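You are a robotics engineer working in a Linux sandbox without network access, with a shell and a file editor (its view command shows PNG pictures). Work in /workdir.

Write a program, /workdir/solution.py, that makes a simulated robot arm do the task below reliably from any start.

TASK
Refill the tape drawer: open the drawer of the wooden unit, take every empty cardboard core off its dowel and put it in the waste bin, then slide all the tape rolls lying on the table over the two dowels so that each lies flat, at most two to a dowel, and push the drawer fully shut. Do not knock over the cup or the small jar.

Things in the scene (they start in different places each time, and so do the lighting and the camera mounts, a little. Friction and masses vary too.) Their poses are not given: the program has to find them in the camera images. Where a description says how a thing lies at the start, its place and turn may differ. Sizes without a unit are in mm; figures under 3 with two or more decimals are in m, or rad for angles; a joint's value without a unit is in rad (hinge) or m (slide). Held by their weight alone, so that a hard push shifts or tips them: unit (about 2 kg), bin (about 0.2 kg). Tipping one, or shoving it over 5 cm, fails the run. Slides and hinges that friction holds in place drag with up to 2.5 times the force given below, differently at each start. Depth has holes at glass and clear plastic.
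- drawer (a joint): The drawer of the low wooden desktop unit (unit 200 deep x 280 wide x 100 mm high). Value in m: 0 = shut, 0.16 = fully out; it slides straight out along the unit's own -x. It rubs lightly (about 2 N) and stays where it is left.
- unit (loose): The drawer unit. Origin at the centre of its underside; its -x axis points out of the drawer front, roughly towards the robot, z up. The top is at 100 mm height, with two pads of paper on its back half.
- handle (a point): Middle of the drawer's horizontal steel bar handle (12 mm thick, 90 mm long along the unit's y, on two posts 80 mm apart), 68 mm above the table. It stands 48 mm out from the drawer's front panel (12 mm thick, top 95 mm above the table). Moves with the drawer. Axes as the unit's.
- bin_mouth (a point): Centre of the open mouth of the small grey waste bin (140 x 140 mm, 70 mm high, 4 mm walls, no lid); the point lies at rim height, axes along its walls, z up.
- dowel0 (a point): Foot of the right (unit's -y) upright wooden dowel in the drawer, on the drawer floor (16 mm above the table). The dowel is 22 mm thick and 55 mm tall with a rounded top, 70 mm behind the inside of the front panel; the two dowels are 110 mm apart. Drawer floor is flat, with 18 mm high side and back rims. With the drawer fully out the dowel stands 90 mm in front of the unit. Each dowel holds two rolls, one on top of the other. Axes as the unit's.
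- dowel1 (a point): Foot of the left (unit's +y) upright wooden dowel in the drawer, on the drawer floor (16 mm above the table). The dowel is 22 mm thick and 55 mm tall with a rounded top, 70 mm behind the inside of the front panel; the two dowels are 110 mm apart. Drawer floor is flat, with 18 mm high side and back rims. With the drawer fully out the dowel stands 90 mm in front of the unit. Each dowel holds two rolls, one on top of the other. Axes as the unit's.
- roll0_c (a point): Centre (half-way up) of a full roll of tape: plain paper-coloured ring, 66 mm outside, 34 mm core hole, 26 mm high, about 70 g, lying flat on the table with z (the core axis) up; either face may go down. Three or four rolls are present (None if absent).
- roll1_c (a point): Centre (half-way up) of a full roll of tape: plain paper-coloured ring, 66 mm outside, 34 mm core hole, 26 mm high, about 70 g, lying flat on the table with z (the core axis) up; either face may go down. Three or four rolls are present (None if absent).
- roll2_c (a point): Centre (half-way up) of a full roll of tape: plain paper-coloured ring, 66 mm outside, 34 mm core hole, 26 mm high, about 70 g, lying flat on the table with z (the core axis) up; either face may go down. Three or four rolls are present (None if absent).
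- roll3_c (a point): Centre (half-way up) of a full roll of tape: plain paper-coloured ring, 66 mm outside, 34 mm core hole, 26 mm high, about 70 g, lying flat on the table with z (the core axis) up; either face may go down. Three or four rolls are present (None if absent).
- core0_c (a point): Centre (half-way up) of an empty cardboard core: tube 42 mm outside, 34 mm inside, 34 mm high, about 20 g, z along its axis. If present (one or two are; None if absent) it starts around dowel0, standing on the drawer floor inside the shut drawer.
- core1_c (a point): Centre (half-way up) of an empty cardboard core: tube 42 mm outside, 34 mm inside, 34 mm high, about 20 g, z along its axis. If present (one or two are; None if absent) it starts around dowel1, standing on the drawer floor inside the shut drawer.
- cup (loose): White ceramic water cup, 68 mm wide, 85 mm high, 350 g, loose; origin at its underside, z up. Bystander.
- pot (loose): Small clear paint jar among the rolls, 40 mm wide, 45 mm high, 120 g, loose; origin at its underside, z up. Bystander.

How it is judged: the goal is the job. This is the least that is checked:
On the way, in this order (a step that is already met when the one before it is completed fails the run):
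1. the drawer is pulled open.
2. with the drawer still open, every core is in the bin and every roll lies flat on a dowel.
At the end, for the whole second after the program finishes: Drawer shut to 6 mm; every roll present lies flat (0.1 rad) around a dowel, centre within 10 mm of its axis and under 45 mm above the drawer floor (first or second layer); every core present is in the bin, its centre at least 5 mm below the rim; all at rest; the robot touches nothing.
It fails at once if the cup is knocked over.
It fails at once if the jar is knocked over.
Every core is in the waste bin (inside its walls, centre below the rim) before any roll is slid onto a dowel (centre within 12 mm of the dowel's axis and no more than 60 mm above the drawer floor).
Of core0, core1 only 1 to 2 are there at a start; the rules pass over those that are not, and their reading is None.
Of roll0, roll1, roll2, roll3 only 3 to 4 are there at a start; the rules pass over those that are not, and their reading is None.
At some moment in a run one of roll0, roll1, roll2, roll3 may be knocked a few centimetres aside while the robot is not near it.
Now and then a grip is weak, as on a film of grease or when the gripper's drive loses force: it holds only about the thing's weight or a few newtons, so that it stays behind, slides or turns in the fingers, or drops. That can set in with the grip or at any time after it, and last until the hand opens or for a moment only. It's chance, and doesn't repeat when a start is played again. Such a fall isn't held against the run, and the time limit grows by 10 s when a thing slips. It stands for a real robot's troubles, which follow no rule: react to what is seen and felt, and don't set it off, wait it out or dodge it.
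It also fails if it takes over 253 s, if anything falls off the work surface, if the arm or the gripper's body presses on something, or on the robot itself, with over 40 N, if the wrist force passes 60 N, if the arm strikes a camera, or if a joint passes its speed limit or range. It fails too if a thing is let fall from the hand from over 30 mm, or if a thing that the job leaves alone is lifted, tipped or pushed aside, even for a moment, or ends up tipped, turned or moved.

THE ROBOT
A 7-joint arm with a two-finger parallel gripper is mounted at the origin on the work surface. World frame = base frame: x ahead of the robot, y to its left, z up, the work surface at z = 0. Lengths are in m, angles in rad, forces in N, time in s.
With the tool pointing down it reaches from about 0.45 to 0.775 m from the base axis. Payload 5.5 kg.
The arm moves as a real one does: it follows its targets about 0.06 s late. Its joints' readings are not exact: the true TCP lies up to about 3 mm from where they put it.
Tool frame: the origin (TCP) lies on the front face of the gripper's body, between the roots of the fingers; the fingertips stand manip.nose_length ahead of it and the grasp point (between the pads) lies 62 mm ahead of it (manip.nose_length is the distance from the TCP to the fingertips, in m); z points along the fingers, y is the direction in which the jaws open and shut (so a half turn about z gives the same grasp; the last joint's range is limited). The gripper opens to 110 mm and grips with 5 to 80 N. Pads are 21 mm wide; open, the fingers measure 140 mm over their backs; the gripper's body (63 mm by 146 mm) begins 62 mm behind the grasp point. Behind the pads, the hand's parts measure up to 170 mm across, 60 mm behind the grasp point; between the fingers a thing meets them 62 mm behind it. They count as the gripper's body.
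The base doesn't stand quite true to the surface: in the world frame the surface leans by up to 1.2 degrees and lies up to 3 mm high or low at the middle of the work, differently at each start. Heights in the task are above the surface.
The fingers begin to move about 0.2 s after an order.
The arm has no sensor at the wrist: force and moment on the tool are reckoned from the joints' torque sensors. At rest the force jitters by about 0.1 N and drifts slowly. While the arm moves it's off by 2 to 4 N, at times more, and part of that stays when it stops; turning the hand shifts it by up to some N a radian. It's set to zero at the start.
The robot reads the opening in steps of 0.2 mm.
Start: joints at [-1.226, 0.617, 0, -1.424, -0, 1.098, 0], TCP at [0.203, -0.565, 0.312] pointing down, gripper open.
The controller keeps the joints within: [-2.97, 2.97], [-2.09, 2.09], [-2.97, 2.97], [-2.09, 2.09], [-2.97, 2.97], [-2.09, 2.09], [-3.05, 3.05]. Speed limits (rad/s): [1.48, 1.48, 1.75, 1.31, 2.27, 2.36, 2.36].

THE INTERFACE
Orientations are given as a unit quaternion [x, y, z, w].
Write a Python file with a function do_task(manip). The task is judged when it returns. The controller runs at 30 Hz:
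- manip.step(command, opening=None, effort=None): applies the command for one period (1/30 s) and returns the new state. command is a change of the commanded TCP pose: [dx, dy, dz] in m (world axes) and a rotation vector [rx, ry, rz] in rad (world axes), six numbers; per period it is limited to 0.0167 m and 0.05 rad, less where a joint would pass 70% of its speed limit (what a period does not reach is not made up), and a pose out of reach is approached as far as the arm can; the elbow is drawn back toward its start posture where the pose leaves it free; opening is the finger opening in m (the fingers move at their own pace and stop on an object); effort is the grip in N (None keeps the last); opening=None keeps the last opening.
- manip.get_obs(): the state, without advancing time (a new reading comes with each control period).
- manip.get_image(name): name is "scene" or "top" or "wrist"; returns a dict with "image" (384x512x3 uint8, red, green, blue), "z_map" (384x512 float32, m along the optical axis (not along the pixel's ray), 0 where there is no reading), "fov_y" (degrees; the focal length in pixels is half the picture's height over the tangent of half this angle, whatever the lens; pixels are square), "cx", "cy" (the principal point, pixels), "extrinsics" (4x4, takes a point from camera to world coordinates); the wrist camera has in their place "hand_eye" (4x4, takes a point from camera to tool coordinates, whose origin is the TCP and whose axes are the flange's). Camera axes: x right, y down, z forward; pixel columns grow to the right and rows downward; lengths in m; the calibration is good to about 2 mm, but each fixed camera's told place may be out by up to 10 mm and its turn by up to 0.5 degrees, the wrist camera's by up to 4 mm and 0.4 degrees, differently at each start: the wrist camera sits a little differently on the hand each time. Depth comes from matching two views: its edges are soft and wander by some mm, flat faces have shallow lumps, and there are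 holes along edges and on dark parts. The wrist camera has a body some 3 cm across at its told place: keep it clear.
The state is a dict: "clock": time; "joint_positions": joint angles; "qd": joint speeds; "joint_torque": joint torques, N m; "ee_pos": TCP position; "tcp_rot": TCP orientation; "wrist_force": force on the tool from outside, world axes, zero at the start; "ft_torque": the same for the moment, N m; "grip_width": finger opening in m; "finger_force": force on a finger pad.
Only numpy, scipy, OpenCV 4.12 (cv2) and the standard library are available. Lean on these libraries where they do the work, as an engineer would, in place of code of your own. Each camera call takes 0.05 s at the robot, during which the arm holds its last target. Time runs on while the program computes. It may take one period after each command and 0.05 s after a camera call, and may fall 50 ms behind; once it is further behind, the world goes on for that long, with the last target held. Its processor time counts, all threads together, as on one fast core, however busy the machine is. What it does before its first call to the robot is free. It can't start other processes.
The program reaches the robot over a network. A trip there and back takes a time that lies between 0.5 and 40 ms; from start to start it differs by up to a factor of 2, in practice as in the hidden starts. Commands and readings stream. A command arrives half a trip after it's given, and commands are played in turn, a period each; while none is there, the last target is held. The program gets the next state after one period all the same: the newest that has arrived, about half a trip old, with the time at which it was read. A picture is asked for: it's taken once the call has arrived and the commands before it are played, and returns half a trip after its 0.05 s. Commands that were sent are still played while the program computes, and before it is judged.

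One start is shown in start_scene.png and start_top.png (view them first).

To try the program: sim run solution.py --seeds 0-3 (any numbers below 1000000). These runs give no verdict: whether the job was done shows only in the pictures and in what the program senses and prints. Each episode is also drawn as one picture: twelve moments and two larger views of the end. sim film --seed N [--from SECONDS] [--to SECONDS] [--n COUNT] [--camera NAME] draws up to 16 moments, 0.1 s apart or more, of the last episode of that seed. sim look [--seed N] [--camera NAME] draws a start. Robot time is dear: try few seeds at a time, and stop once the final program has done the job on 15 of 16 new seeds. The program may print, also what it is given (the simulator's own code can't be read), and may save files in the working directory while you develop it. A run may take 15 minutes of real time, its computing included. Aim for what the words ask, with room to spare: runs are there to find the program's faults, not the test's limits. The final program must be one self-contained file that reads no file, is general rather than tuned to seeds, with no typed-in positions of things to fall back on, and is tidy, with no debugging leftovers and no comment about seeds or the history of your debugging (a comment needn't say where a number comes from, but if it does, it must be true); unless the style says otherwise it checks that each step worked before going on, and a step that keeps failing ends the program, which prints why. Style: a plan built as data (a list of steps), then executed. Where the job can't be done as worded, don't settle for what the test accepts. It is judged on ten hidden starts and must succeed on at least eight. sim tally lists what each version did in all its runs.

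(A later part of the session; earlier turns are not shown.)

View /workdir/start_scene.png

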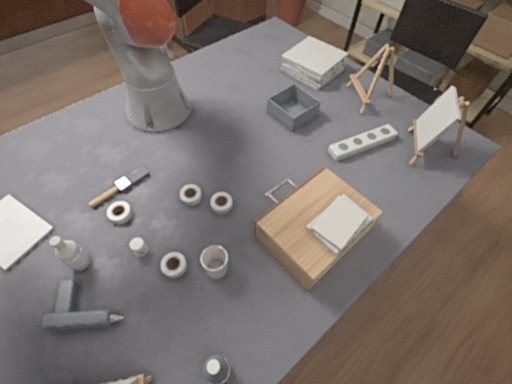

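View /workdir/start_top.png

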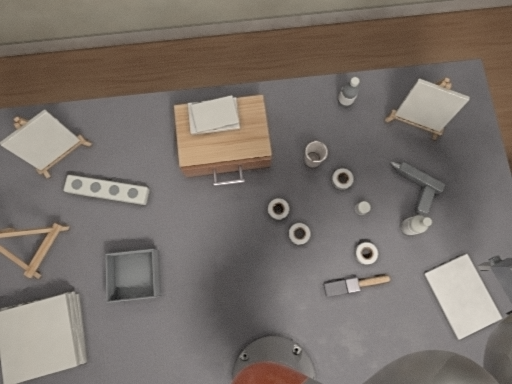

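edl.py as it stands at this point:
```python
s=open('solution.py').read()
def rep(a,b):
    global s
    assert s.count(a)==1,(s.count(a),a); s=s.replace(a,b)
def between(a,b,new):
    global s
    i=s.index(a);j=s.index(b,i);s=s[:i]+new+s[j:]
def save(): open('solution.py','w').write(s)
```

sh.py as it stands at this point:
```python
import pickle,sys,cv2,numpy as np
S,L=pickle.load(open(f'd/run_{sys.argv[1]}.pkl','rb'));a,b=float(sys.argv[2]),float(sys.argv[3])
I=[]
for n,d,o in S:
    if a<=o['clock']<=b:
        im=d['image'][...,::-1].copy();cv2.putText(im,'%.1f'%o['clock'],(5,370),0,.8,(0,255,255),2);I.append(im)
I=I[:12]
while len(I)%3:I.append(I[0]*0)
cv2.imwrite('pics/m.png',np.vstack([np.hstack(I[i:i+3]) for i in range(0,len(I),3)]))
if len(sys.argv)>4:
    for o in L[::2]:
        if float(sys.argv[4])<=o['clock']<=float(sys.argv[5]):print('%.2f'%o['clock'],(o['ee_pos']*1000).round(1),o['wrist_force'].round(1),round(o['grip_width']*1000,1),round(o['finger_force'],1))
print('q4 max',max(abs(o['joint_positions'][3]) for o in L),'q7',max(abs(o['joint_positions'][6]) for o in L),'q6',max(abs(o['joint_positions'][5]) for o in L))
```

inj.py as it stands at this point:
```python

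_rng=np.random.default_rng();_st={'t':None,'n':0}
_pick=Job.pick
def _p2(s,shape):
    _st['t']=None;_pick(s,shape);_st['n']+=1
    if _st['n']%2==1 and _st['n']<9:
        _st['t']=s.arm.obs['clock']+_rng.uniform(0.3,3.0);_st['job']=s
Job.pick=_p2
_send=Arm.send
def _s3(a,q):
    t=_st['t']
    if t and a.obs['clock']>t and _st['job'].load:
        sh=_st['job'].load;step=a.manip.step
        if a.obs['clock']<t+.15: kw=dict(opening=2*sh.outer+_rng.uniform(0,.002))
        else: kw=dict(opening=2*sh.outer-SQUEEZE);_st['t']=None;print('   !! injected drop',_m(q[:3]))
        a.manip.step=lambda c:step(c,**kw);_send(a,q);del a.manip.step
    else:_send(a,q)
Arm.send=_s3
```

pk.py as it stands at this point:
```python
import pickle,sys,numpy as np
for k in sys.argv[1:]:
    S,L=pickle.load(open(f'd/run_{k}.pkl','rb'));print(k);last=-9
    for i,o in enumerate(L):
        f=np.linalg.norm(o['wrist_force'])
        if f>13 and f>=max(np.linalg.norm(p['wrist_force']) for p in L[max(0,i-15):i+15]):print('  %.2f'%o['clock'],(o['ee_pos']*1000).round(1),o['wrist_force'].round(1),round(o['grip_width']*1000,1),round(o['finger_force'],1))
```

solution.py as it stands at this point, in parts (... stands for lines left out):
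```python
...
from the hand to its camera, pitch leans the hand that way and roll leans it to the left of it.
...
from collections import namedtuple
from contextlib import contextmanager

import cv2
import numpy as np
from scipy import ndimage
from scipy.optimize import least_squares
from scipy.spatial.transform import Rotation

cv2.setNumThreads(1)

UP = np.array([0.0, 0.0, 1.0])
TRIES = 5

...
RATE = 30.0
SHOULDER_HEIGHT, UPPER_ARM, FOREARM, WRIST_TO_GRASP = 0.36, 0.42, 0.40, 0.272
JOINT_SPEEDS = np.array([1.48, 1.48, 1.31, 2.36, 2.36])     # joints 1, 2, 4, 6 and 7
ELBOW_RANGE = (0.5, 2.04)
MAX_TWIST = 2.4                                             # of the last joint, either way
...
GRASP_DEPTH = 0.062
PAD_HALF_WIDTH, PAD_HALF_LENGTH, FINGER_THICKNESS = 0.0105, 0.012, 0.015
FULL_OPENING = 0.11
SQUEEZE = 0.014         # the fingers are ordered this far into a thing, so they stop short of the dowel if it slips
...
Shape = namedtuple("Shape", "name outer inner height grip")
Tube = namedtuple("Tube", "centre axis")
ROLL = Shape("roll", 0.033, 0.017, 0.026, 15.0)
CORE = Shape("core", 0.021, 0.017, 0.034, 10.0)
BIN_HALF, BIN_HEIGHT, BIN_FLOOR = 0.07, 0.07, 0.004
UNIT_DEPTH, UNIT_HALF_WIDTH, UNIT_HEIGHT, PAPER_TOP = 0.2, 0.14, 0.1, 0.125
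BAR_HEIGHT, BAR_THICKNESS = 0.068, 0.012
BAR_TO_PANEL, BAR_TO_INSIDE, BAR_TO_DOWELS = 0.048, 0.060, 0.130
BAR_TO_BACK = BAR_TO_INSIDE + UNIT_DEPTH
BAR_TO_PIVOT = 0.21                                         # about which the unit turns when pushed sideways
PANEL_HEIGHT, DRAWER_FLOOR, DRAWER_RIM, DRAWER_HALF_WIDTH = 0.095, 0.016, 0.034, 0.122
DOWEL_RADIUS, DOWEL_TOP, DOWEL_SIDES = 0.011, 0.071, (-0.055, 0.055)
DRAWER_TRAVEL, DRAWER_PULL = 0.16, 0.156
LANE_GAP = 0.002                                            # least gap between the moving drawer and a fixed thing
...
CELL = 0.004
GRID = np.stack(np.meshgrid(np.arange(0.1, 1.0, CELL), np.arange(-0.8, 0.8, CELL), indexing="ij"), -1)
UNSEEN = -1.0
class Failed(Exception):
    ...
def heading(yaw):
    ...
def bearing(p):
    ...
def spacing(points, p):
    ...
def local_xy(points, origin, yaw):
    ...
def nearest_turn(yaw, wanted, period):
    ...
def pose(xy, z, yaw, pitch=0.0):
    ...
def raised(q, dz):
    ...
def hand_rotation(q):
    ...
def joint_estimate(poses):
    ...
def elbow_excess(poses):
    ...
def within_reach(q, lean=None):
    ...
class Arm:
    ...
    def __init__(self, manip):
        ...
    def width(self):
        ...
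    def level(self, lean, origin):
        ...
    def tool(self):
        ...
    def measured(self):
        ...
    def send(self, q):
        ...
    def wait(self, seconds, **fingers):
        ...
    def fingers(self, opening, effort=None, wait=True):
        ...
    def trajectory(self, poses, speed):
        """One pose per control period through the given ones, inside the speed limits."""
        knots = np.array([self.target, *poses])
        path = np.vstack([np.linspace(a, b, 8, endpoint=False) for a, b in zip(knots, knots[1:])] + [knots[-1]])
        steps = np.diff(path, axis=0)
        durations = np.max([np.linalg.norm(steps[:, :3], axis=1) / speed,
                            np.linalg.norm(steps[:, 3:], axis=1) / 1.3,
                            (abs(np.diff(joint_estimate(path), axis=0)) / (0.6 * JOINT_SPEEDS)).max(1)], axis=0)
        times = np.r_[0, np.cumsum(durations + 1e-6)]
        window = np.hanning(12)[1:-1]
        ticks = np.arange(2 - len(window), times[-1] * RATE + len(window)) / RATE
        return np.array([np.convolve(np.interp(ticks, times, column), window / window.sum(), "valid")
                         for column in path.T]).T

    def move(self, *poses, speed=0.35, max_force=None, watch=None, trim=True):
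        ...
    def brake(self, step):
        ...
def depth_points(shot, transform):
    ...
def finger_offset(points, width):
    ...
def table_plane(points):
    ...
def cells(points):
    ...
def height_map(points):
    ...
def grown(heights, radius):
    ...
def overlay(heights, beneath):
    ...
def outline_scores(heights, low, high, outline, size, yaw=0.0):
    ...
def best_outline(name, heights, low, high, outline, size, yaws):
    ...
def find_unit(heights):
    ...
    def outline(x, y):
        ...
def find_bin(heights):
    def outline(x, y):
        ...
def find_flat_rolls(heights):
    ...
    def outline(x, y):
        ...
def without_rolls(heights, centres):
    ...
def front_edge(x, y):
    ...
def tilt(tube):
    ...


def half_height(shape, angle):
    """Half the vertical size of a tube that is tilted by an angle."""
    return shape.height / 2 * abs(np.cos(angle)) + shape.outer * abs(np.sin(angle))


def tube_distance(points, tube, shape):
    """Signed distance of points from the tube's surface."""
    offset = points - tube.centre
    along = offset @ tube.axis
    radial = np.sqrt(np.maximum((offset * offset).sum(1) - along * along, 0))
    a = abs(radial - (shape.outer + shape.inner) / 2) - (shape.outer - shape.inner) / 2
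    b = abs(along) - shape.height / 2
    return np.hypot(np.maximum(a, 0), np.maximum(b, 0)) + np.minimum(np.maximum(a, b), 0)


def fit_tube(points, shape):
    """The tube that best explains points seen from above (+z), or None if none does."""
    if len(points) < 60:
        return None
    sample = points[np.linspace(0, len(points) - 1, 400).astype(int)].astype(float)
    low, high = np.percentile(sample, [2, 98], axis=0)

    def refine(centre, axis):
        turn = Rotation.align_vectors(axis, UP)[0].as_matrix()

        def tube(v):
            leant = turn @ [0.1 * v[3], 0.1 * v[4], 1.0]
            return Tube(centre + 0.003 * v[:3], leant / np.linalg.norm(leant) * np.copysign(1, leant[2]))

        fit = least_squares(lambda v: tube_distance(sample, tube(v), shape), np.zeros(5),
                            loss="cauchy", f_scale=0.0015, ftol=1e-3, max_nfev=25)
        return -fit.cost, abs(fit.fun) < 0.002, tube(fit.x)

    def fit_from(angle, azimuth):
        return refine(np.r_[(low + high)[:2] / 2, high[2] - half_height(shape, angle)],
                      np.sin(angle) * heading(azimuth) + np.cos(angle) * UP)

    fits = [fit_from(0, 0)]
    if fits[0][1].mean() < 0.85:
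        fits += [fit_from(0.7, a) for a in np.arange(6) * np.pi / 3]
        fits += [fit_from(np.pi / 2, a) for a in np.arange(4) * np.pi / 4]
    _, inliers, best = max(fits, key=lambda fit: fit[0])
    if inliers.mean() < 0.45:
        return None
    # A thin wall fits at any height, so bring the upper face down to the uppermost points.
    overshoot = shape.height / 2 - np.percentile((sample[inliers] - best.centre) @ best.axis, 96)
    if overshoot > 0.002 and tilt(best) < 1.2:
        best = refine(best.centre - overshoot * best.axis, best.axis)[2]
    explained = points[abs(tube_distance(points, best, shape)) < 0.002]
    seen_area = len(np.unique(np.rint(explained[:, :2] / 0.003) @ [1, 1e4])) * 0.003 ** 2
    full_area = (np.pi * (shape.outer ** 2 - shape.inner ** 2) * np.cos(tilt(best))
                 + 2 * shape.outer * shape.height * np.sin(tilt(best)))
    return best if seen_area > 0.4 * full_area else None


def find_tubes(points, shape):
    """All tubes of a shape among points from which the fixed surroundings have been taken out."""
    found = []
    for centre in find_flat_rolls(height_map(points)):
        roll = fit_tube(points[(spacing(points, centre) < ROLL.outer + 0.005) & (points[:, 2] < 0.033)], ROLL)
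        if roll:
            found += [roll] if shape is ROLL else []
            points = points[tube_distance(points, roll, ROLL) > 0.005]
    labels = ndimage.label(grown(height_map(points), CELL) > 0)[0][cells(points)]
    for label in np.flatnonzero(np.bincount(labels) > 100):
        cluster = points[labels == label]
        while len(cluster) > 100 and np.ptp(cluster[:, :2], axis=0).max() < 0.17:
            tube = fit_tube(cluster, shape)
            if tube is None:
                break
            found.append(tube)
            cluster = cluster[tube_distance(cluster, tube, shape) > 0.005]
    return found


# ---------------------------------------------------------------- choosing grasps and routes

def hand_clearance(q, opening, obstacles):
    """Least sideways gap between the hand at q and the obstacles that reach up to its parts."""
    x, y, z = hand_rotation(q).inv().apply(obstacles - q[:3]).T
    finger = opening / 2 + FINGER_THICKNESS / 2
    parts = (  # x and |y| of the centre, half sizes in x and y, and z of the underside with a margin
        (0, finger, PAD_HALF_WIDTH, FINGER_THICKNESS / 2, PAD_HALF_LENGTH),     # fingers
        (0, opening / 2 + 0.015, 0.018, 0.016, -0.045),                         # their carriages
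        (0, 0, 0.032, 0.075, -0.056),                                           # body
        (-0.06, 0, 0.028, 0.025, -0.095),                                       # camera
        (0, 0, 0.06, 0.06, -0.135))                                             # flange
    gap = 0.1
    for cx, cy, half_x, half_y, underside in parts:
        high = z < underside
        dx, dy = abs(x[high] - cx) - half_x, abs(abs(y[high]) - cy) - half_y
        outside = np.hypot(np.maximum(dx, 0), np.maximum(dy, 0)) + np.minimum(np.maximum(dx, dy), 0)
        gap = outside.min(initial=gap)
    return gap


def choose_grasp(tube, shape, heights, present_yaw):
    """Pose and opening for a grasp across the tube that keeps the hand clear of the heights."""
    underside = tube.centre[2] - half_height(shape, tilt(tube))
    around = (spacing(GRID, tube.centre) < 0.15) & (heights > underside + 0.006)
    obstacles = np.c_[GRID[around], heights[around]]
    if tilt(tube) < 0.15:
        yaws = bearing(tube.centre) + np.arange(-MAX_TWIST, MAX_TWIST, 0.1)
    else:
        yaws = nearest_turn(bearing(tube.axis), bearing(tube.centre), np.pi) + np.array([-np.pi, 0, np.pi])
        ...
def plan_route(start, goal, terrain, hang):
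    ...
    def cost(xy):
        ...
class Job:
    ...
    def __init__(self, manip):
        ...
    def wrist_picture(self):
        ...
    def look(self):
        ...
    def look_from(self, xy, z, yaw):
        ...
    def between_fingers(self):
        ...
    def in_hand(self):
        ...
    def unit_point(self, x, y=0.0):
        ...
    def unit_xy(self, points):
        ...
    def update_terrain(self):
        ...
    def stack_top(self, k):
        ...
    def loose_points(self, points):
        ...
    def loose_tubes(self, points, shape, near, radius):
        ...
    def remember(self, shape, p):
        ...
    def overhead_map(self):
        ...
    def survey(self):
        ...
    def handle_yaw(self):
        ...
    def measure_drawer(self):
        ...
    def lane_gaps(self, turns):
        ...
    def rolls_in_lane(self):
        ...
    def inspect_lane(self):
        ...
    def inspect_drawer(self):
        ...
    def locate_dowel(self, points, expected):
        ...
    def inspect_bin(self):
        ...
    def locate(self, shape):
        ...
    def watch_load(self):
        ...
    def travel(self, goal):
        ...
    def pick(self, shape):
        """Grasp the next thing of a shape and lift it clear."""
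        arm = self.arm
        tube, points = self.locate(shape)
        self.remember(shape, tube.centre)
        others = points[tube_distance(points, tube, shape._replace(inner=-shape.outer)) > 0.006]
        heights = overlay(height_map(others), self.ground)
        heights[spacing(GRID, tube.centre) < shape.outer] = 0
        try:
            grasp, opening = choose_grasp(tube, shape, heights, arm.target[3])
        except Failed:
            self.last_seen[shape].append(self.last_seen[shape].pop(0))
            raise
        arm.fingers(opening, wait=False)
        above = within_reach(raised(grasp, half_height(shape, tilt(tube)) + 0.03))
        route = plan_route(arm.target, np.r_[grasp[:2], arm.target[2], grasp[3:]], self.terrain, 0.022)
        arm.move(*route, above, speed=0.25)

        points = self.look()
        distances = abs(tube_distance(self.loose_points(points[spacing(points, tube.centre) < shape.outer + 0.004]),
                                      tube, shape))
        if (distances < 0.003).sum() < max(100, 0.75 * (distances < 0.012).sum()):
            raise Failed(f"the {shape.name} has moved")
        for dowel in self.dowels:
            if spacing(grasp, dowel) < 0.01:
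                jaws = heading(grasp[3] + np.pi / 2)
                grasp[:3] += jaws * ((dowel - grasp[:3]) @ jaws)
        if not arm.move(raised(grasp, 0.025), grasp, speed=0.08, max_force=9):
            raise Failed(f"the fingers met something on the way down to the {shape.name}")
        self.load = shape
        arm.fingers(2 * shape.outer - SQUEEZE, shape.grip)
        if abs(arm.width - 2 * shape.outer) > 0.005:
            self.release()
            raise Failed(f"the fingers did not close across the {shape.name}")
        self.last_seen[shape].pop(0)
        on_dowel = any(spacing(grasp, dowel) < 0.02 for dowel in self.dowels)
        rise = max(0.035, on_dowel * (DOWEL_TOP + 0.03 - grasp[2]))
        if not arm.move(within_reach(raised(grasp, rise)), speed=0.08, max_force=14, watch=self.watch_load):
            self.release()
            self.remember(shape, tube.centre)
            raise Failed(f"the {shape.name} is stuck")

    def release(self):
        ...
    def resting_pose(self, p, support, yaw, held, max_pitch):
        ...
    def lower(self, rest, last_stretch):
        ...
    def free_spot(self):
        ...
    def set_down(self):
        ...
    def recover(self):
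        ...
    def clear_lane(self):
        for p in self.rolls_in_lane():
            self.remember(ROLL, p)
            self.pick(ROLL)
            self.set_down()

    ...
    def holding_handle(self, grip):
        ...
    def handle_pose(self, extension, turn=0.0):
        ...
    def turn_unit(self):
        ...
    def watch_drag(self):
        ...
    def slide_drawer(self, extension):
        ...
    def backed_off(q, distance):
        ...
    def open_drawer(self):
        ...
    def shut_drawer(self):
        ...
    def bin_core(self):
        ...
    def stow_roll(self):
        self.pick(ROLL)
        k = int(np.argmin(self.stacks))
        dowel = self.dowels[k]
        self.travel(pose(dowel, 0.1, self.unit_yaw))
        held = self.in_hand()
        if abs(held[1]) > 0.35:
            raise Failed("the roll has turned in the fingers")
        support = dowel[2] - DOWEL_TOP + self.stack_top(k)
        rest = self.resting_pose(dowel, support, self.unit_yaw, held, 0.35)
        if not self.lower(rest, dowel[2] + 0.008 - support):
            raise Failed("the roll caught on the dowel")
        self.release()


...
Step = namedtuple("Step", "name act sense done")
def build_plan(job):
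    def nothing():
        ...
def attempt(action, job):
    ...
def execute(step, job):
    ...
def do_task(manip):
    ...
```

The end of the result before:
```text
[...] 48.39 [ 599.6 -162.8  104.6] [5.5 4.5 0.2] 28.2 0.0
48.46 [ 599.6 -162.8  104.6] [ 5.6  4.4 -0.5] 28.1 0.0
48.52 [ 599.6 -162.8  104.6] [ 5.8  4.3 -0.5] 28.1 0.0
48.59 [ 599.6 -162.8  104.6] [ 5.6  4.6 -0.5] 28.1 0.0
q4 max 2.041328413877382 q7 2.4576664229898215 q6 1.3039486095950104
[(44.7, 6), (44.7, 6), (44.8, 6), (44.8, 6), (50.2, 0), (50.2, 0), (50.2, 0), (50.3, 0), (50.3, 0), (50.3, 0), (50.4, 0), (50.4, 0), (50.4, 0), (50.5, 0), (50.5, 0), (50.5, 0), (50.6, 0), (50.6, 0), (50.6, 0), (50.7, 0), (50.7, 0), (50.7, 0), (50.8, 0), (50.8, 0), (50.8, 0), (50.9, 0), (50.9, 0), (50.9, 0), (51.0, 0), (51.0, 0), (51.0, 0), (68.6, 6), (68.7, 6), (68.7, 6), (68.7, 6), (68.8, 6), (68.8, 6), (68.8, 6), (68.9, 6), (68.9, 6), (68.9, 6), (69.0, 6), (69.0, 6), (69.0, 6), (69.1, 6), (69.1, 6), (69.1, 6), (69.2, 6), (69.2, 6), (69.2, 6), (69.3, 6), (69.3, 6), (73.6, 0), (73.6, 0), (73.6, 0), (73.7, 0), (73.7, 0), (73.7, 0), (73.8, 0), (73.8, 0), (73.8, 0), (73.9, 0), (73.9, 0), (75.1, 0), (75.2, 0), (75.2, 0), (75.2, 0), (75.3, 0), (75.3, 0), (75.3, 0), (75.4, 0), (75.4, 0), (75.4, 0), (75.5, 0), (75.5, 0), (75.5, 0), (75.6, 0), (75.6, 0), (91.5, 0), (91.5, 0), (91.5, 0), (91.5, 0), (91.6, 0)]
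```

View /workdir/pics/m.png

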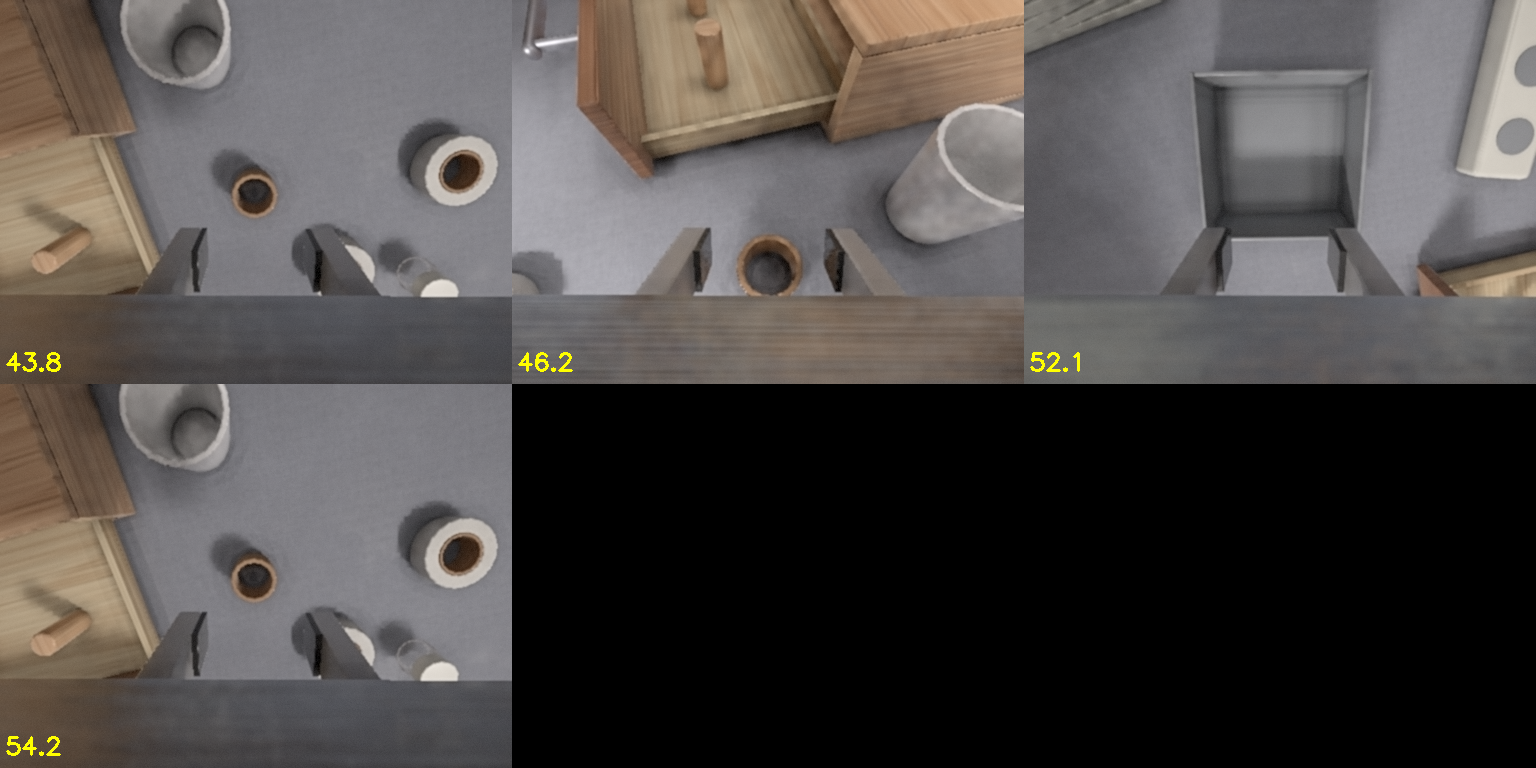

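```bash
cd /workdir; cat > ed.py <<'E'
from edl import *
rep('''        durations = np.max([''','''        allowed = np.outer(0.6 / (1 + np.hypot(*path[1:, 4:].T)), JOINT_SPEEDS)    # a leant hand swings the elbow
        durations = np.max([''')
rep("/ (0.6 * JOINT_SPEEDS)).max(1)","/ allowed).max(1)")
rep('''            raise Failed(f"the {shape.name} is stuck")
''','''            raise Failed(f"the {shape.name} is stuck")
        return tube
''')
rep('"""Grasp the next thing of a shape and lift it clear."""','"""Grasp the next thing of a shape and lift it clear. Returns how it lay."""')
rep('''        self.pick(ROLL)
        k = int''','''        if tilt(self.pick(ROLL)) > 0.35:
            raise Failed("the roll has to be laid flat first")
        k = int''')
rep("TRIES = 5","TRIES = 6")
save()
E
python3 ed.py
sed -i "s/_st\['n'\]<9/_st['n']<8/; s/t+.15: kw=dict(opening=2\*sh.outer+_rng.uniform(0,.002))/t+.3: kw=dict(opening=2*sh.outer+.001)/; s/uniform(0.3,3.0)/uniform(0.3,1.6 if shape is CORE else 2.8)/" inj.py
sh goi.sh 0,1,11,20 | grep -v -e lane_gaps -e inspect_drawer -e measure_dr -e "in drawer \[\]"
```

```text
seed 0: ran (74.51 s, 2.37 s of it while the program computed)
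  peaks (forces smoothed over 0.04 s; joint_speed as a share of its limit): {'wrist_N': 8.56, 'joint_speed': 0.61}
  printed:
       0.0 s  survey the table
         .   7.9 survey ([2.700000047683716, -2.0, -2.799999952316284], [[408.0, -180.0, 13.0], [568.0, -32.0, 13.0], [608.0, -200.0, 13.0], [476.0, -280.0, 13.0]], [352.0, 444.0, 0.0])
       7.9 s  move the rolls out of the drawer's path
         .   9.7 locate ([570.2, -33.6, 12.7], 3.5)
            grasp [570.2, -33.6, 16.7, 241.2, 0.0, 0.0] 0.08600000000000001 gap 22.3
         .  15.6 in_hand ([-1.1, 0.3, 5.8], -8.0, 65.4)
       !! injected drop [371.2, 216.8, 110.0]
      16.5 s    the roll slipped from the fingers
      18.5 s  open the drawer
      29.4 s  find the dowels and cores
      31.1 s  bin core 1
         .  31.8 locate ([588.0, 33.1, 32.4], 1.9)
            grasp [588.0, 33.1, 36.4, 256.2, 0.0, 0.0] 0.062 gap 14.0
         .  38.7 in_hand ([-1.0, 0.2, 3.7], -4.0, 41.8)
      43.2 s  bin core 2
         .  45.0 locate ([597.7, 141.8, 32.5], 16.8)
            grasp [597.7, 141.8, 36.5, 32.9, 0.0, 0.0] 0.062 gap 11.9
       !! injected drop [525.7, 186.4, 139.0]
      50.2 s    the core slipped from the fingers
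      51.9 s  bin core 2
         .  53.2 locate ([376.7, 208.0, 15.7], 816.0)
            grasp [376.7, 208.0, 19.7, 240.8, 0.0, 0.0] 0.062 gap 2.0
      54.6 s    the core has moved
      55.8 s  bin core 2
         .  59.3 locate ([628.5, 171.9, 36.4], 1570.5)
      59.3 s    there is no room for the hand around the core
      61.2 s  bin core 2
         .  63.2 locate ([628.5, 171.8, 36.4], 1569.3)
      63.2 s    there is no room for the hand around the core
      65.1 s  bin core 2
         .  67.1 locate ([628.9, 171.4, 36.4], 1569.7)
      67.1 s    there is no room for the hand around the core
      69.0 s  bin core 2
         .  71.0 locate ([628.6, 171.7, 36.4], 1569.3)
      71.0 s    there is no room for the hand around the core
    Stopped: could not bin core 2 in 6 tries: there is no room for the hand around the core.
    saved d/run_095235.pkl
seed 1: ran (52.73 s, 2.07 s of it while the program computed)
  peaks (forces smoothed over 0.04 s; joint_speed as a share of its limit): {'wrist_N': 21.23, 'joint_speed': 0.62}
  printed:
       0.0 s  survey the table
         .   7.8 survey ([2.0999999046325684, 2.0999999046325684, -2.5], [[452.0, -284.0, 13.0], [568.0, -360.0, 13.0], [708.0, -64.0, 13.0], [396.0, -416.0, 13.0]], [416.0, 428.0, 0.0])
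       7.8 s  open the drawer
      17.4 s  find the dowels and cores
      19.2 s  bin core 1
         .  19.9 locate ([558.0, 203.5, 32.3], 15.1)
            grasp [558.0, 203.5, 36.3, -50.3, 0.0, 0.0] 0.062 gap 14.0
       !! injected drop [519.7, 281.0, 139.0]
      25.2 s    the core slipped from the fingers
      26.5 s  bin core 1
         .  31.0 locate ([569.0, 472.2, 20.6], 1570.7)
      31.0 s    there is no room for the hand around the core
      32.5 s  bin core 1
         .  34.1 locate ([568.4, 472.6, 20.6], 1557.5)
      34.1 s    there is no room for the hand around the core
      35.7 s  bin core 1
         .  37.2 locate ([568.4, 472.6, 20.6], 1568.6)
            grasp [568.4, 472.6, 26.6, -601.9, -250.0, 0.0] 0.054000000000000006 gap 1.0
      40.4 s    the fingers met something on the way down to the core
      41.8 s  bin core 1
         .  43.5 locate ([568.7, 472.6, 20.6], 1567.5)
      43.5 s    there is no room for the hand around the core
      45.1 s  bin core 1
         .  46.6 locate ([568.3, 472.8, 20.7], 1565.9)
            grasp [568.3, 472.8, 26.7, -606.9, -250.0, 0.0] 0.054000000000000006 gap 1.5
      49.8 s    the fingers met something on the way down to the core
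    Stopped: could not bin core 1 in 6 tries: the fingers met something on the way down to the core.
    saved d/run_066210.pkl
seed 11: ran (82.28 s, 4.09 s of it while the program computed)
  peaks (forces smoothed over 0.04 s; joint_speed as a share of its limit): {'wrist_N': 5.43, 'joint_speed': 0.61}
  printed:
       0.0 s  survey the table
         .   6.7 survey ([3.9000000953674316, -1.5, -0.30000001192092896], [[484.0, -312.0, 13.0], [636.0, -120.0, 13.0], [400.0, -208.0, 13.0]], [296.0, 304.0, 0.0])
       6.7 s  open the drawer
      16.3 s  find the dowels and cores
      18.1 s  bin core 1
         .  18.8 locate ([456.3, 62.5, 32.3], 8.5)
            grasp [456.3, 62.5, 36.3, 36.2, 0.0, 0.0] 0.062 gap 12.2
       !! injected drop [409.6, 164.1, 139.0]
      24.1 s    the core slipped from the fingers
      25.4 s  bin core 1
         .  26.6 locate ([424.9, 193.2, 39.4], 5.4)
            grasp [424.9, 193.2, 51.4, -73.3, 0.0, 0.0] 0.05 gap 12.2
      28.0 s    the core has moved
      29.1 s  bin core 1
      50.8 s    no core is to be found
      53.7 s  bin core 1
         .  55.7 locate ([463.8, 172.4, 46.8], 694.5)
            grasp [463.8, 172.4, 50.8, -269.1, 0.0, 0.0] 0.062 gap 17.9
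         .  61.6 in_hand ([-5.2, -0.2, 17.1], -3.3, 41.5)
      65.9 s  bin core 2
         .  68.5 locate ([420.4, 193.1, 36.6], 1568.2)
      68.5 s    there is no room for the hand around the core
      69.5 s  bin core 2
         .  70.7 locate ([420.3, 193.0, 36.6], 1568.5)
      70.7 s    there is no room for the hand around the core
      71.8 s  bin core 2
         .  72.9 locate ([420.4, 194.0, 36.6], 1563.9)
      72.9 s    there is no room for the hand around the core
      74.0 s  bin core 2
         .  75.1 locate ([420.5, 193.5, 36.6], 1567.2)
      75.1 s    there is no room for the hand around the core
      76.3 s  bin core 2
         .  77.4 locate ([420.4, 193.0, 36.6], 1563.1)
      77.4 s    there is no room for the hand around the core
      78.5 s  bin core 2
         .  79.6 locate ([420.2, 193.1, 36.7], 1568.3)
      79.6 s    there is no room for the hand around the core
    Stopped: could not bin core 2 in 6 tries: there is no room for the hand around the core.
    saved d/run_840965.pkl
seed 20: ran (43.62 s, 0.71 s of it while the program computed)
  peaks (forces smoothed over 0.04 s; joint_speed as a share of its limit): {'wrist_N': 6.05, 'joint_speed': 0.62}
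  printed:
       0.0 s  survey the table
         .   6.7 survey ([0.30000001192092896, -0.699999988079071, -3.5], [[364.0, -376.0, 13.0], [412.0, -116.0, 13.0], [512.0, -348.0, 13.0], [540.0, -156.0, 13.0]], [340.0, 364.0, 0.0])
       6.7 s  open the drawer
      16.2 s  find the dowels and cores
      17.9 s  bin core 1
         .  18.7 locate ([466.0, 97.6, 31.8], 10.0)
            grasp [466.0, 97.6, 35.8, 6.5, 0.0, 0.0] 0.062 gap 11.5
       !! injected drop [368.0, 362.2, 131.9]
      24.7 s    the core cannot be made out in the hand
      25.9 s  stow roll 1
         .  28.6 locate ([366.9, -374.7, 11.7], 8.4)
            grasp [366.9, -374.7, 15.7, 1404.0, 0.0, 0.0] 0.08600000000000001 gap 22.2
      33.6 s    the roll slipped from the fingers
      36.5 s  stow roll 1
         .  38.4 locate ([365.2, -374.7, 11.6], 9.5)
            grasp [365.2, -374.7, 15.6, -1298.2, 0.0, 0.0] 0.08600000000000001 gap 11.0
    Traceback (most recent call last):
      File "/workdir/ti.py", line 1098, in do_task
        try: _do(r)
             ~~~^^^
      File "/workdir/ti.py", line 1034, in do_task
        reason = execute(step, job)
      File "/workdir/ti.py", line 1025, in execute
        act_failure, sense_failure = attempt(step.act, job), attempt(step.sense, job)
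                                     ~~~~~~~^^^^^^^^^^^^^^^
      File "/workdir/ti.py", line 1011, in attempt
        action()
        ~~~~~~^^
      File "/workdir/ti.py", line 968, in stow_roll
        if tilt(self.pick(ROLL)) > 0.35:
           ~~~~^^^^^^^^^^^^^^^^^
      File "/workdir/ti.py", line 353, in tilt
        return np.arccos(min(1.0, abs(tube.axis[2])))
                                      ^^^^^^^^^
    AttributeError: 'NoneType' object has no attribute 'axis'
    
    saved d/run_068108.pkl
seed 0 drawn, picture: /workdir/pics/film_46_0.png
seed 1 drawn, picture: /workdir/pics/film_46_1.png
seed 11 drawn, picture: /workdir/pics/film_46_11.png
seed 20 drawn, picture: /workdir/pics/film_46_20.png
4 run
```

```bash
cd /workdir; sed -i 's/_st\[.t.\]=None;_pick(s,shape);/_st["t"]=None;r=_pick(s,shape);/; s/^Job.pick=_p2/    return r\nJob.pick=_p2/' inj.py
cat > replay.py <<'E'
import pickle,sys,io,contextlib
import solution as S
from solution import *
cases=[]
for k in sys.argv[1:]:
    shots,log=pickle.load(open(f'd/run_{k}.pkl','rb'))
    class M:
        i=j=0
        def get_obs(s): return shots[0][2]
        def step(s,c,**k): s.i+=1; return log[s.i-1]
        def get_image(s,n): s.j+=1; s.t=shots[s.j-1][2]['clock']; return shots[s.j-1][1]
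    m=M();lt=Job.loose_tubes
    def l2(s,p,sh,n,r):
        T=lt(s,p,sh,n,r);cases.append(dict(run=k,t=m.t,j=m.j,p=p.astype('f4'),shape=sh.name,near=n,r=r,res=[tuple(t) for t in T],st={a:__import__('copy').deepcopy(getattr(s,a)) for a in('ground','dowels','stacks','fixed','home','unit_yaw','extension')}));return T
    Job.loose_tubes=l2
    try:
        with contextlib.redirect_stdout(io.StringIO()): do_task(m)
    except IndexError: print('short')
    Job.loose_tubes=lt
pickle.dump(cases,open('d/cases.pkl','wb'))
for i,c in enumerate(cases): print(i,c['run'],round(c['t'],1),c['shape'],c['r'],[((t[0]*1000).round().tolist(),round(tilt(Tube(*t)),2)) for t in c['res']])
E
python3 replay.py 095235 066210 840965;python3 sh.py 840965 25 58
```

View /workdir/pics/m.png

```text
0 095235 9.7 roll 0.15 [([570.0, -34.0, 13.0], np.float64(0.0))]
1 095235 18.6 roll 0.26 []
2 095235 31.2 core 0.08 [([588.0, 33.0, 32.0], np.float64(0.01)), ([597.0, 142.0, 32.0], np.float64(0.01))]
3 095235 31.8 core 0.15 [([588.0, 33.0, 32.0], np.float64(0.0)), ([596.0, 143.0, 33.0], np.float64(0.01))]
4 095235 45.1 core 0.15 [([598.0, 142.0, 32.0], np.float64(0.02))]
5 095235 53.3 core 0.15 [([377.0, 208.0, 16.0], np.float64(0.82))]
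6 095235 57.0 core 0.15 []
7 095235 57.9 core 0.3 [([629.0, 172.0, 34.0], np.float64(1.56))]
8 095235 59.4 core 0.06 [([629.0, 172.0, 36.0], np.float64(1.57))]
9 095235 63.2 core 0.15 [([629.0, 172.0, 36.0], np.float64(1.57))]
10 095235 67.2 core 0.15 [([629.0, 171.0, 36.0], np.float64(1.57))]
11 095235 71.1 core 0.15 [([629.0, 172.0, 36.0], np.float64(1.57))]
12 066210 19.2 core 0.08 [([558.0, 205.0, 32.0], np.float64(0.01))]
13 066210 19.9 core 0.15 [([558.0, 204.0, 32.0], np.float64(0.02))]
14 066210 27.5 core 0.15 []
15 066210 28.7 core 0.3 []
16 066210 30.1 core 0.3 [([563.0, 473.0, 21.0], np.float64(1.5))]
17 066210 31.1 core 0.06 [([569.0, 472.0, 21.0], np.float64(1.57))]
18 066210 34.2 core 0.15 [([568.0, 473.0, 21.0], np.float64(1.56))]
19 066210 37.3 core 0.15 [([568.0, 473.0, 21.0], np.float64(1.57))]
20 066210 43.6 core 0.15 [([569.0, 473.0, 21.0], np.float64(1.57))]
21 066210 46.7 core 0.15 [([568.0, 473.0, 21.0], np.float64(1.57))]
22 840965 18.1 core 0.08 [([456.0, 63.0, 33.0], np.float64(0.01)), ([468.0, 172.0, 33.0], np.float64(0.01))]
23 840965 18.9 core 0.15 [([456.0, 63.0, 32.0], np.float64(0.01)), ([467.0, 172.0, 32.0], np.float64(0.0))]
24 840965 26.7 core 0.15 [([425.0, 193.0, 39.0], np.float64(0.01)), ([430.0, 189.0, 37.0], np.float64(1.57)), ([465.0, 175.0, 42.0], np.float64(0.43))]
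25 840965 30.5 core 0.15 []
26 840965 31.5 core 0.3 []
27 840965 33.0 core 0.3 []
28 840965 34.8 core 0.3 []
29 840965 36.3 core 0.3 []
30 840965 38.1 core 0.3 []
31 840965 39.6 core 0.3 []
32 840965 42.1 core 0.3 []
33 840965 43.6 core 0.3 []
34 840965 45.1 core 0.3 []
35 840965 46.6 core 0.3 [([406.0, -218.0, 11.0], np.float64(1.2))]
36 840965 48.2 core 0.06 []
37 840965 49.4 core 0.3 []
38 840965 50.8 core 0.3 []
39 840965 55.8 core 0.15 [([464.0, 172.0, 47.0], np.float64(0.69)), ([446.0, 191.0, 62.0], np.float64(1.01))]
40 840965 67.3 core 0.3 [([424.0, 195.0, 39.0], np.float64(1.56))]
41 840965 68.5 core 0.06 [([420.0, 193.0, 37.0], np.float64(1.57))]
42 840965 70.7 core 0.15 [([420.0, 193.0, 37.0], np.float64(1.57))]
43 840965 73.0 core 0.15 [([420.0, 194.0, 37.0], np.float64(1.56))]
44 840965 75.2 core 0.15 [([420.0, 193.0, 37.0], np.float64(1.57))]
45 840965 77.4 core 0.15 [([420.0, 193.0, 37.0], np.float64(1.56))]
46 840965 79.7 core 0.15 [([420.0, 193.0, 37.0], np.float64(1.57))]
q4 max 2.038884227777858 q7 1.9815615198119443 q6 1.2925573289394692
```

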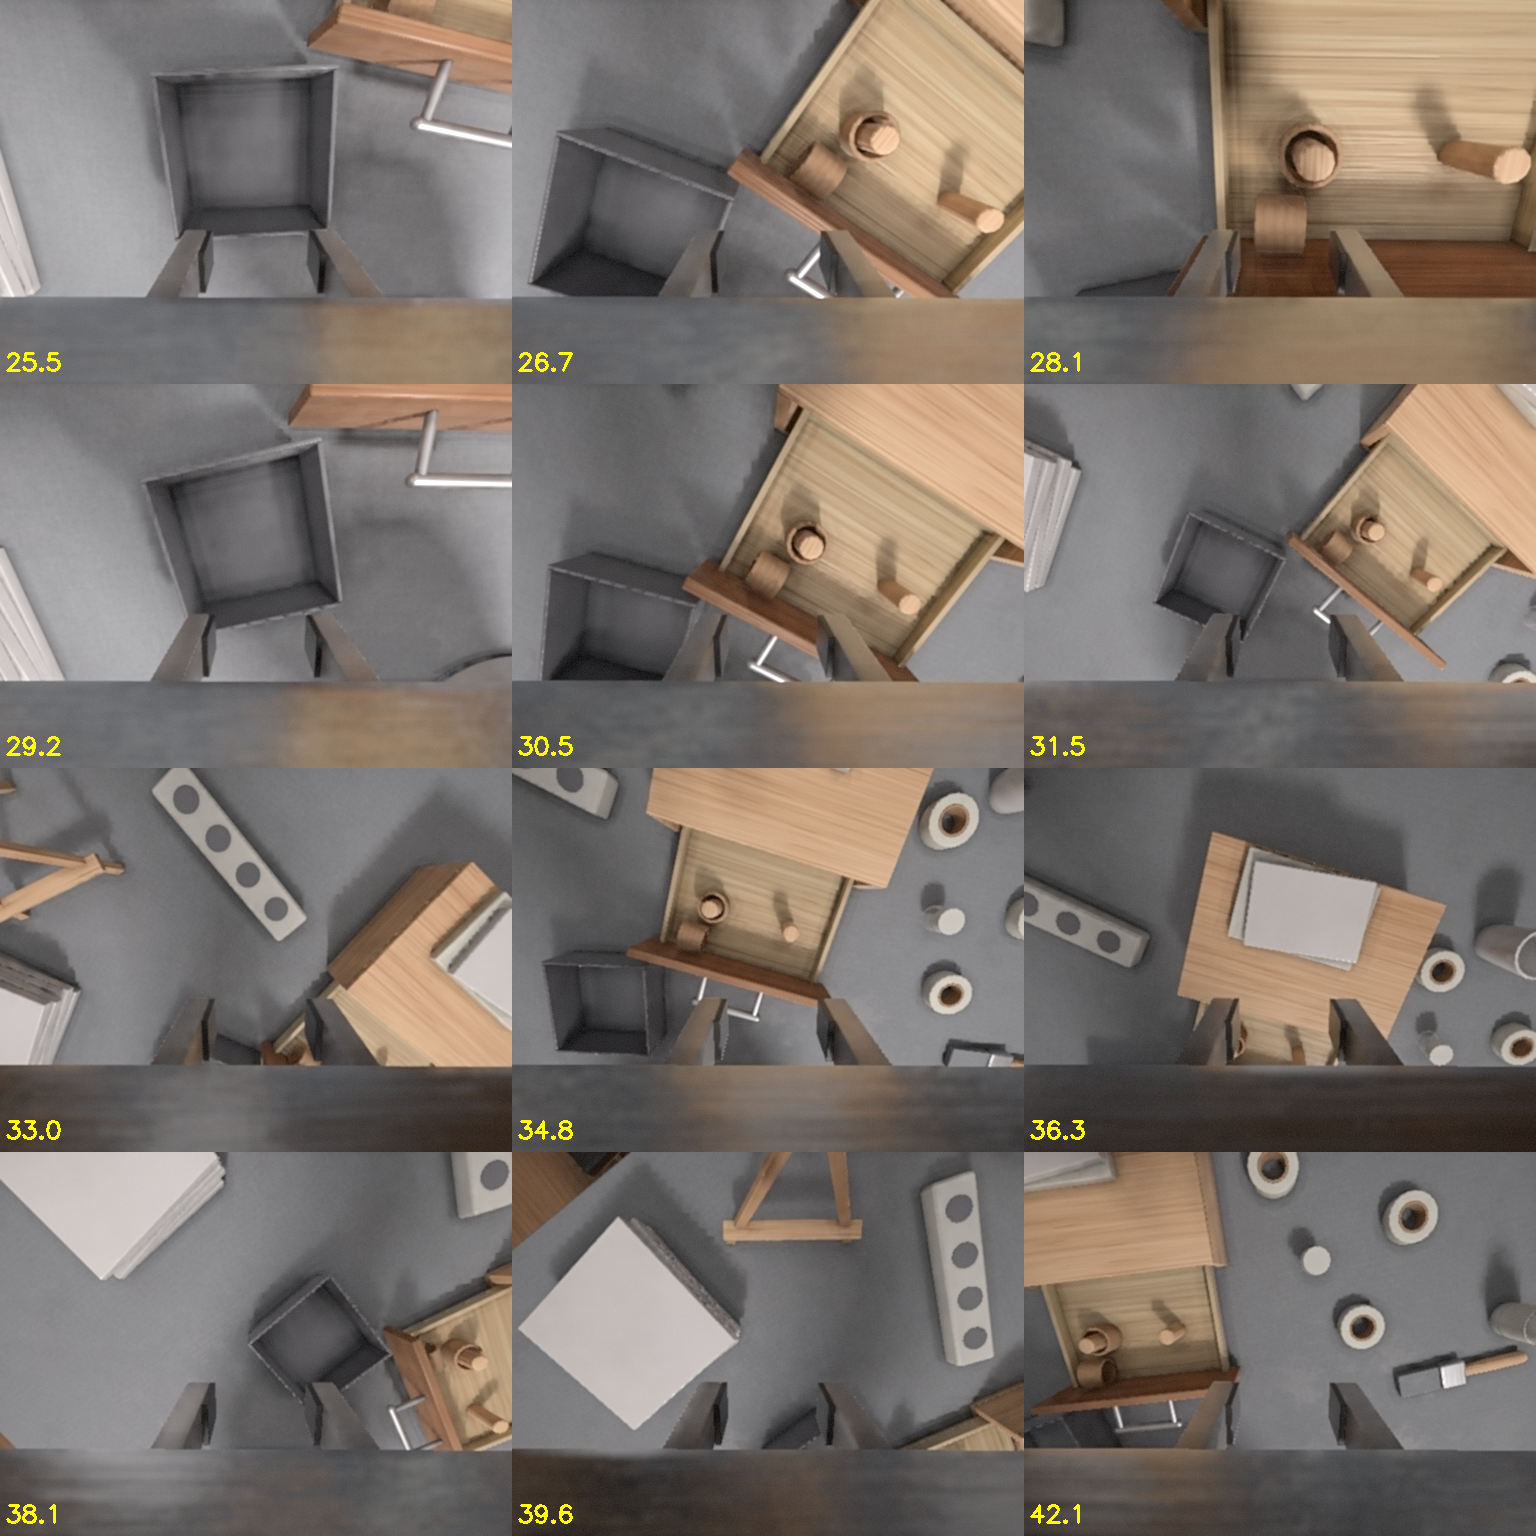

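```bash
cd /workdir; cp solution.py v2.py; cat > ed.py <<'E'
from edl import *
between("def tube_distance","def find_tubes",'''def tube_distance(points, tube, shape):
    """Signed distance of points from the tube's surface."""
    offset = points - tube.centre
    along = offset @ tube.axis
    radial = np.sqrt(np.maximum((offset * offset).sum(-1) - along * along, 0))
    a = abs(radial - (shape.outer + shape.inner) / 2) - (shape.outer - shape.inner) / 2
    b = abs(along) - shape.height / 2
    return np.hypot(np.maximum(a, 0), np.maximum(b, 0)) + np.minimum(np.maximum(a, b), 0)


def axis_frame(axis):
    return Rotation.align_vectors(axis, UP)[0].as_matrix()


def thinned(points, count):
    return points[np.linspace(0, len(points) - 1, min(count, len(points))).astype(int)].astype(float)


def upper_surface(tube, shape):
    """Points spread over the part of the tube that faces up."""
    angles = np.arange(32) * np.pi / 16
    outward = np.c_[np.cos(angles), np.sin(angles)] @ axis_frame(tube.axis)[:, :2].T
    radii = np.arange(shape.inner + 0.002, shape.outer, 0.005) if tube.axis[2] > 0.5 else []
    face = [r * outward + shape.height / 2 * tube.axis for r in radii]
    side = [shape.outer * outward[outward[:, 2] > 0.5] + a * shape.height * tube.axis for a in (-0.4, -0.13, 0.13, 0.4)]
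    return tube.centre + np.vstack(face + side)


def refine_tube(points, guess, shape):
    """Fit a tube to the points near a guess."""
    sample = thinned(points[abs(tube_distance(points, guess, shape)) < 0.008], 300)
    if len(sample) < 30:
        return guess
    frame = axis_frame(guess.axis)

    def tube(v):
        axis = frame @ [0.1 * v[3], 0.1 * v[4], 1.0]
        return Tube(guess.centre + 0.003 * v[:3], axis / np.linalg.norm(axis) * np.copysign(1, axis[2]))

    def residuals(v):
        # A thin wall would fit at any height, so the upper face is also tied to the uppermost points.
        t = tube(v)
        overshoot = shape.height / 2 - np.percentile((sample - t.centre) @ t.axis, 90)
        return np.r_[tube_distance(sample, t, shape), np.full(40, max(overshoot, 0) * (guess.axis[2] > 0.9))]

    return tube(least_squares(residuals, np.zeros(5), loss="cauchy", f_scale=0.0015, ftol=1e-3, max_nfev=20).x)


def tube_guesses(points, shape):
    """The few most promising poses from a coarse search over places and axes."""
    sample = thinned(points, 200)
    low, high = sample.min(0), sample.max(0)
    places = np.mgrid[low[0]:high[0]:0.005, low[1]:high[1]:0.005].reshape(2, -1).T
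    near = np.linalg.norm(sample[:, :2] - places[:, None], axis=2) < shape.outer
    places, near = places[near.sum(1) > 20], near[near.sum(1) > 20]
    if not len(places):
        return []
    tops = np.nanpercentile(np.where(near, sample[:, 2], np.nan), 92, axis=1)
    guesses = []
    for angle, azimuths in ((0, [0]), (0.5, np.arange(8) * np.pi / 4), (1.0, np.arange(8) * np.pi / 4),
                            (np.pi / 2, np.arange(8) * np.pi / 8)):
        centres, family = np.c_[places, tops - half_height(shape, angle) + 0.002 * np.sin(2 * angle)], []
        for azimuth in azimuths:
            axis = np.sin(angle) * heading(azimuth) + np.cos(angle) * UP
            scores = np.exp(-(tube_distance(sample, Tube(centres[:, None], axis), shape) / 0.003) ** 2).sum(1)
            family.append((scores.max(), Tube(centres[scores.argmax()], axis)))
        guesses += [tube for _, tube in sorted(family, key=lambda entry: -entry[0])[:2]]
    return guesses


def fit_tube(points, shape, least_seen=0.65):
    """The tube that best explains some of the points, seen from above (+z), or None.

    A fit counts if enough of its upper surface is seen and the points near it lie on it.
    """
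    if len(points) < 60:
        return None
    tree = cKDTree(points)

    def rated(guess):
        tube = refine_tube(points, guess, shape)
        distances = abs(tube_distance(points, tube, shape))
        seen = np.mean(tree.query(upper_surface(tube, shape), distance_upper_bound=0.003)[0] < np.inf)
        clean = (distances < 0.002).sum() / max(1, (distances < 0.009).sum())
        return seen * clean * (seen > least_seen and clean > 0.75), tube

    low, high = np.percentile(points, [2, 96], axis=0)
    fits = [rated(Tube(np.r_[(low + high)[:2] / 2, high[2] - shape.height / 2], UP))]
    if fits[0][0] < least_seen + 0.2:
        fits += [rated(guess) for guess in tube_guesses(points, shape)]
    rating, tube = max(fits, key=lambda fit: fit[0])
    return tube if rating else None


''')
rep("from scipy.spatial.transform","from scipy.spatial import cKDTree\nfrom scipy.spatial.transform")
save()
E
python3 ed.py; cat > off2.py <<'E'
import pickle,sys,time
from solution import *
C=pickle.load(open(sys.argv[1] if len(sys.argv)>1 else 'd/cases.pkl','rb'))
for i,c in enumerate(C):
    j=Job.__new__(Job);j.__dict__.update(c['st']);t=time.process_time()
    T=j.loose_tubes(c['p'],ROLL if c['shape']=='roll' else CORE,c['near'],c['r'])
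    print(i,c['run'],round(c['t'],1),c['shape'],c['r'],[((t[0]*1000).round().tolist(),round(float(tilt(t)),2)) for t in T],round(time.process_time()-t,2))
E
python3 off2.py
```

```text
0 095235 9.7 roll 0.15 [([570.0, -34.0, 13.0], 0.0)] 0.1
1 095235 18.6 roll 0.26 [] 0.15
2 095235 31.2 core 0.08 [([588.0, 33.0, 32.0], 0.01), ([597.0, 142.0, 32.0], 0.01)] 0.08
3 095235 31.8 core 0.15 [([588.0, 33.0, 32.0], 0.0), ([596.0, 143.0, 33.0], 0.01)] 0.08
4 095235 45.1 core 0.15 [([598.0, 142.0, 32.0], 0.01)] 0.01
5 095235 53.3 core 0.15 [] 0.16
6 095235 57.0 core 0.15 [] 0.01
7 095235 57.9 core 0.3 [([630.0, 171.0, 34.0], 1.56)] 0.09
8 095235 59.4 core 0.06 [([629.0, 172.0, 36.0], 1.57)] 0.09
9 095235 63.2 core 0.15 [([630.0, 170.0, 36.0], 1.55)] 0.09
10 095235 67.2 core 0.15 [([629.0, 171.0, 36.0], 1.57)] 0.1
11 095235 71.1 core 0.15 [([629.0, 172.0, 36.0], 1.57)] 0.1
12 066210 19.2 core 0.08 [([558.0, 205.0, 32.0], 0.01)] 0.01
13 066210 19.9 core 0.15 [([558.0, 203.0, 32.0], 0.02)] 0.01
14 066210 27.5 core 0.15 [] 0.09
15 066210 28.7 core 0.3 [] 0.01
16 066210 30.1 core 0.3 [([565.0, 473.0, 20.0], 1.54)] 0.17
17 066210 31.1 core 0.06 [([568.0, 473.0, 21.0], 1.57)] 0.09
18 066210 34.2 core 0.15 [([568.0, 473.0, 21.0], 1.56)] 0.15
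19 066210 37.3 core 0.15 [([569.0, 472.0, 21.0], 1.56)] 0.15
20 066210 43.6 core 0.15 [([568.0, 473.0, 21.0], 1.56)] 0.17
21 066210 46.7 core 0.15 [([569.0, 472.0, 21.0], 1.57)] 0.17
22 840965 18.1 core 0.08 [([456.0, 63.0, 33.0], 0.01), ([468.0, 172.0, 33.0], 0.01)] 0.02
23 840965 18.9 core 0.15 [([456.0, 63.0, 32.0], 0.01), ([467.0, 172.0, 32.0], 0.01)] 0.09
24 840965 26.7 core 0.15 [([421.0, 194.0, 37.0], 1.56), ([469.0, 171.0, 33.0], 0.02)] 0.19
25 840965 30.5 core 0.15 [([420.0, 194.0, 37.0], 1.56), ([469.0, 171.0, 33.0], 0.02)] 0.12
26 840965 31.5 core 0.3 [([422.0, 191.0, 37.0], 1.57), ([470.0, 169.0, 33.0], 0.03)] 0.19
27 840965 33.0 core 0.3 [] 0.22
28 840965 34.8 core 0.3 [([467.0, 170.0, 31.0], 0.04), ([419.0, 195.0, 36.0], 1.54)] 0.12
29 840965 36.3 core 0.3 [] 0.01
30 840965 38.1 core 0.3 [] 0.2
31 840965 39.6 core 0.3 [] 0.29
32 840965 42.1 core 0.3 [([464.0, 172.0, 31.0], 0.03), ([416.0, 198.0, 35.0], 1.55)] 0.26
33 840965 43.6 core 0.3 [] 0.02
34 840965 45.1 core 0.3 [] 0.03
35 840965 46.6 core 0.3 [] 0.09
36 840965 48.2 core 0.06 [] 0.01
37 840965 49.4 core 0.3 [] 0.02
38 840965 50.8 core 0.3 [] 0.1
39 840965 55.8 core 0.15 [([469.0, 171.0, 33.0], 0.01), ([421.0, 195.0, 37.0], 1.57)] 0.12
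40 840965 67.3 core 0.3 [] 0.09
41 840965 68.5 core 0.06 [([420.0, 193.0, 37.0], 1.56)] 0.08
42 840965 70.7 core 0.15 [([420.0, 195.0, 37.0], 1.55)] 0.1
43 840965 73.0 core 0.15 [([420.0, 194.0, 37.0], 1.56)] 0.09
44 840965 75.2 core 0.15 [([420.0, 194.0, 37.0], 1.56)] 0.09
45 840965 77.4 core 0.15 [([420.0, 193.0, 37.0], 1.56)] 0.09
46 840965 79.7 core 0.15 [([420.0, 193.0, 37.0], 1.57)] 0.1
```

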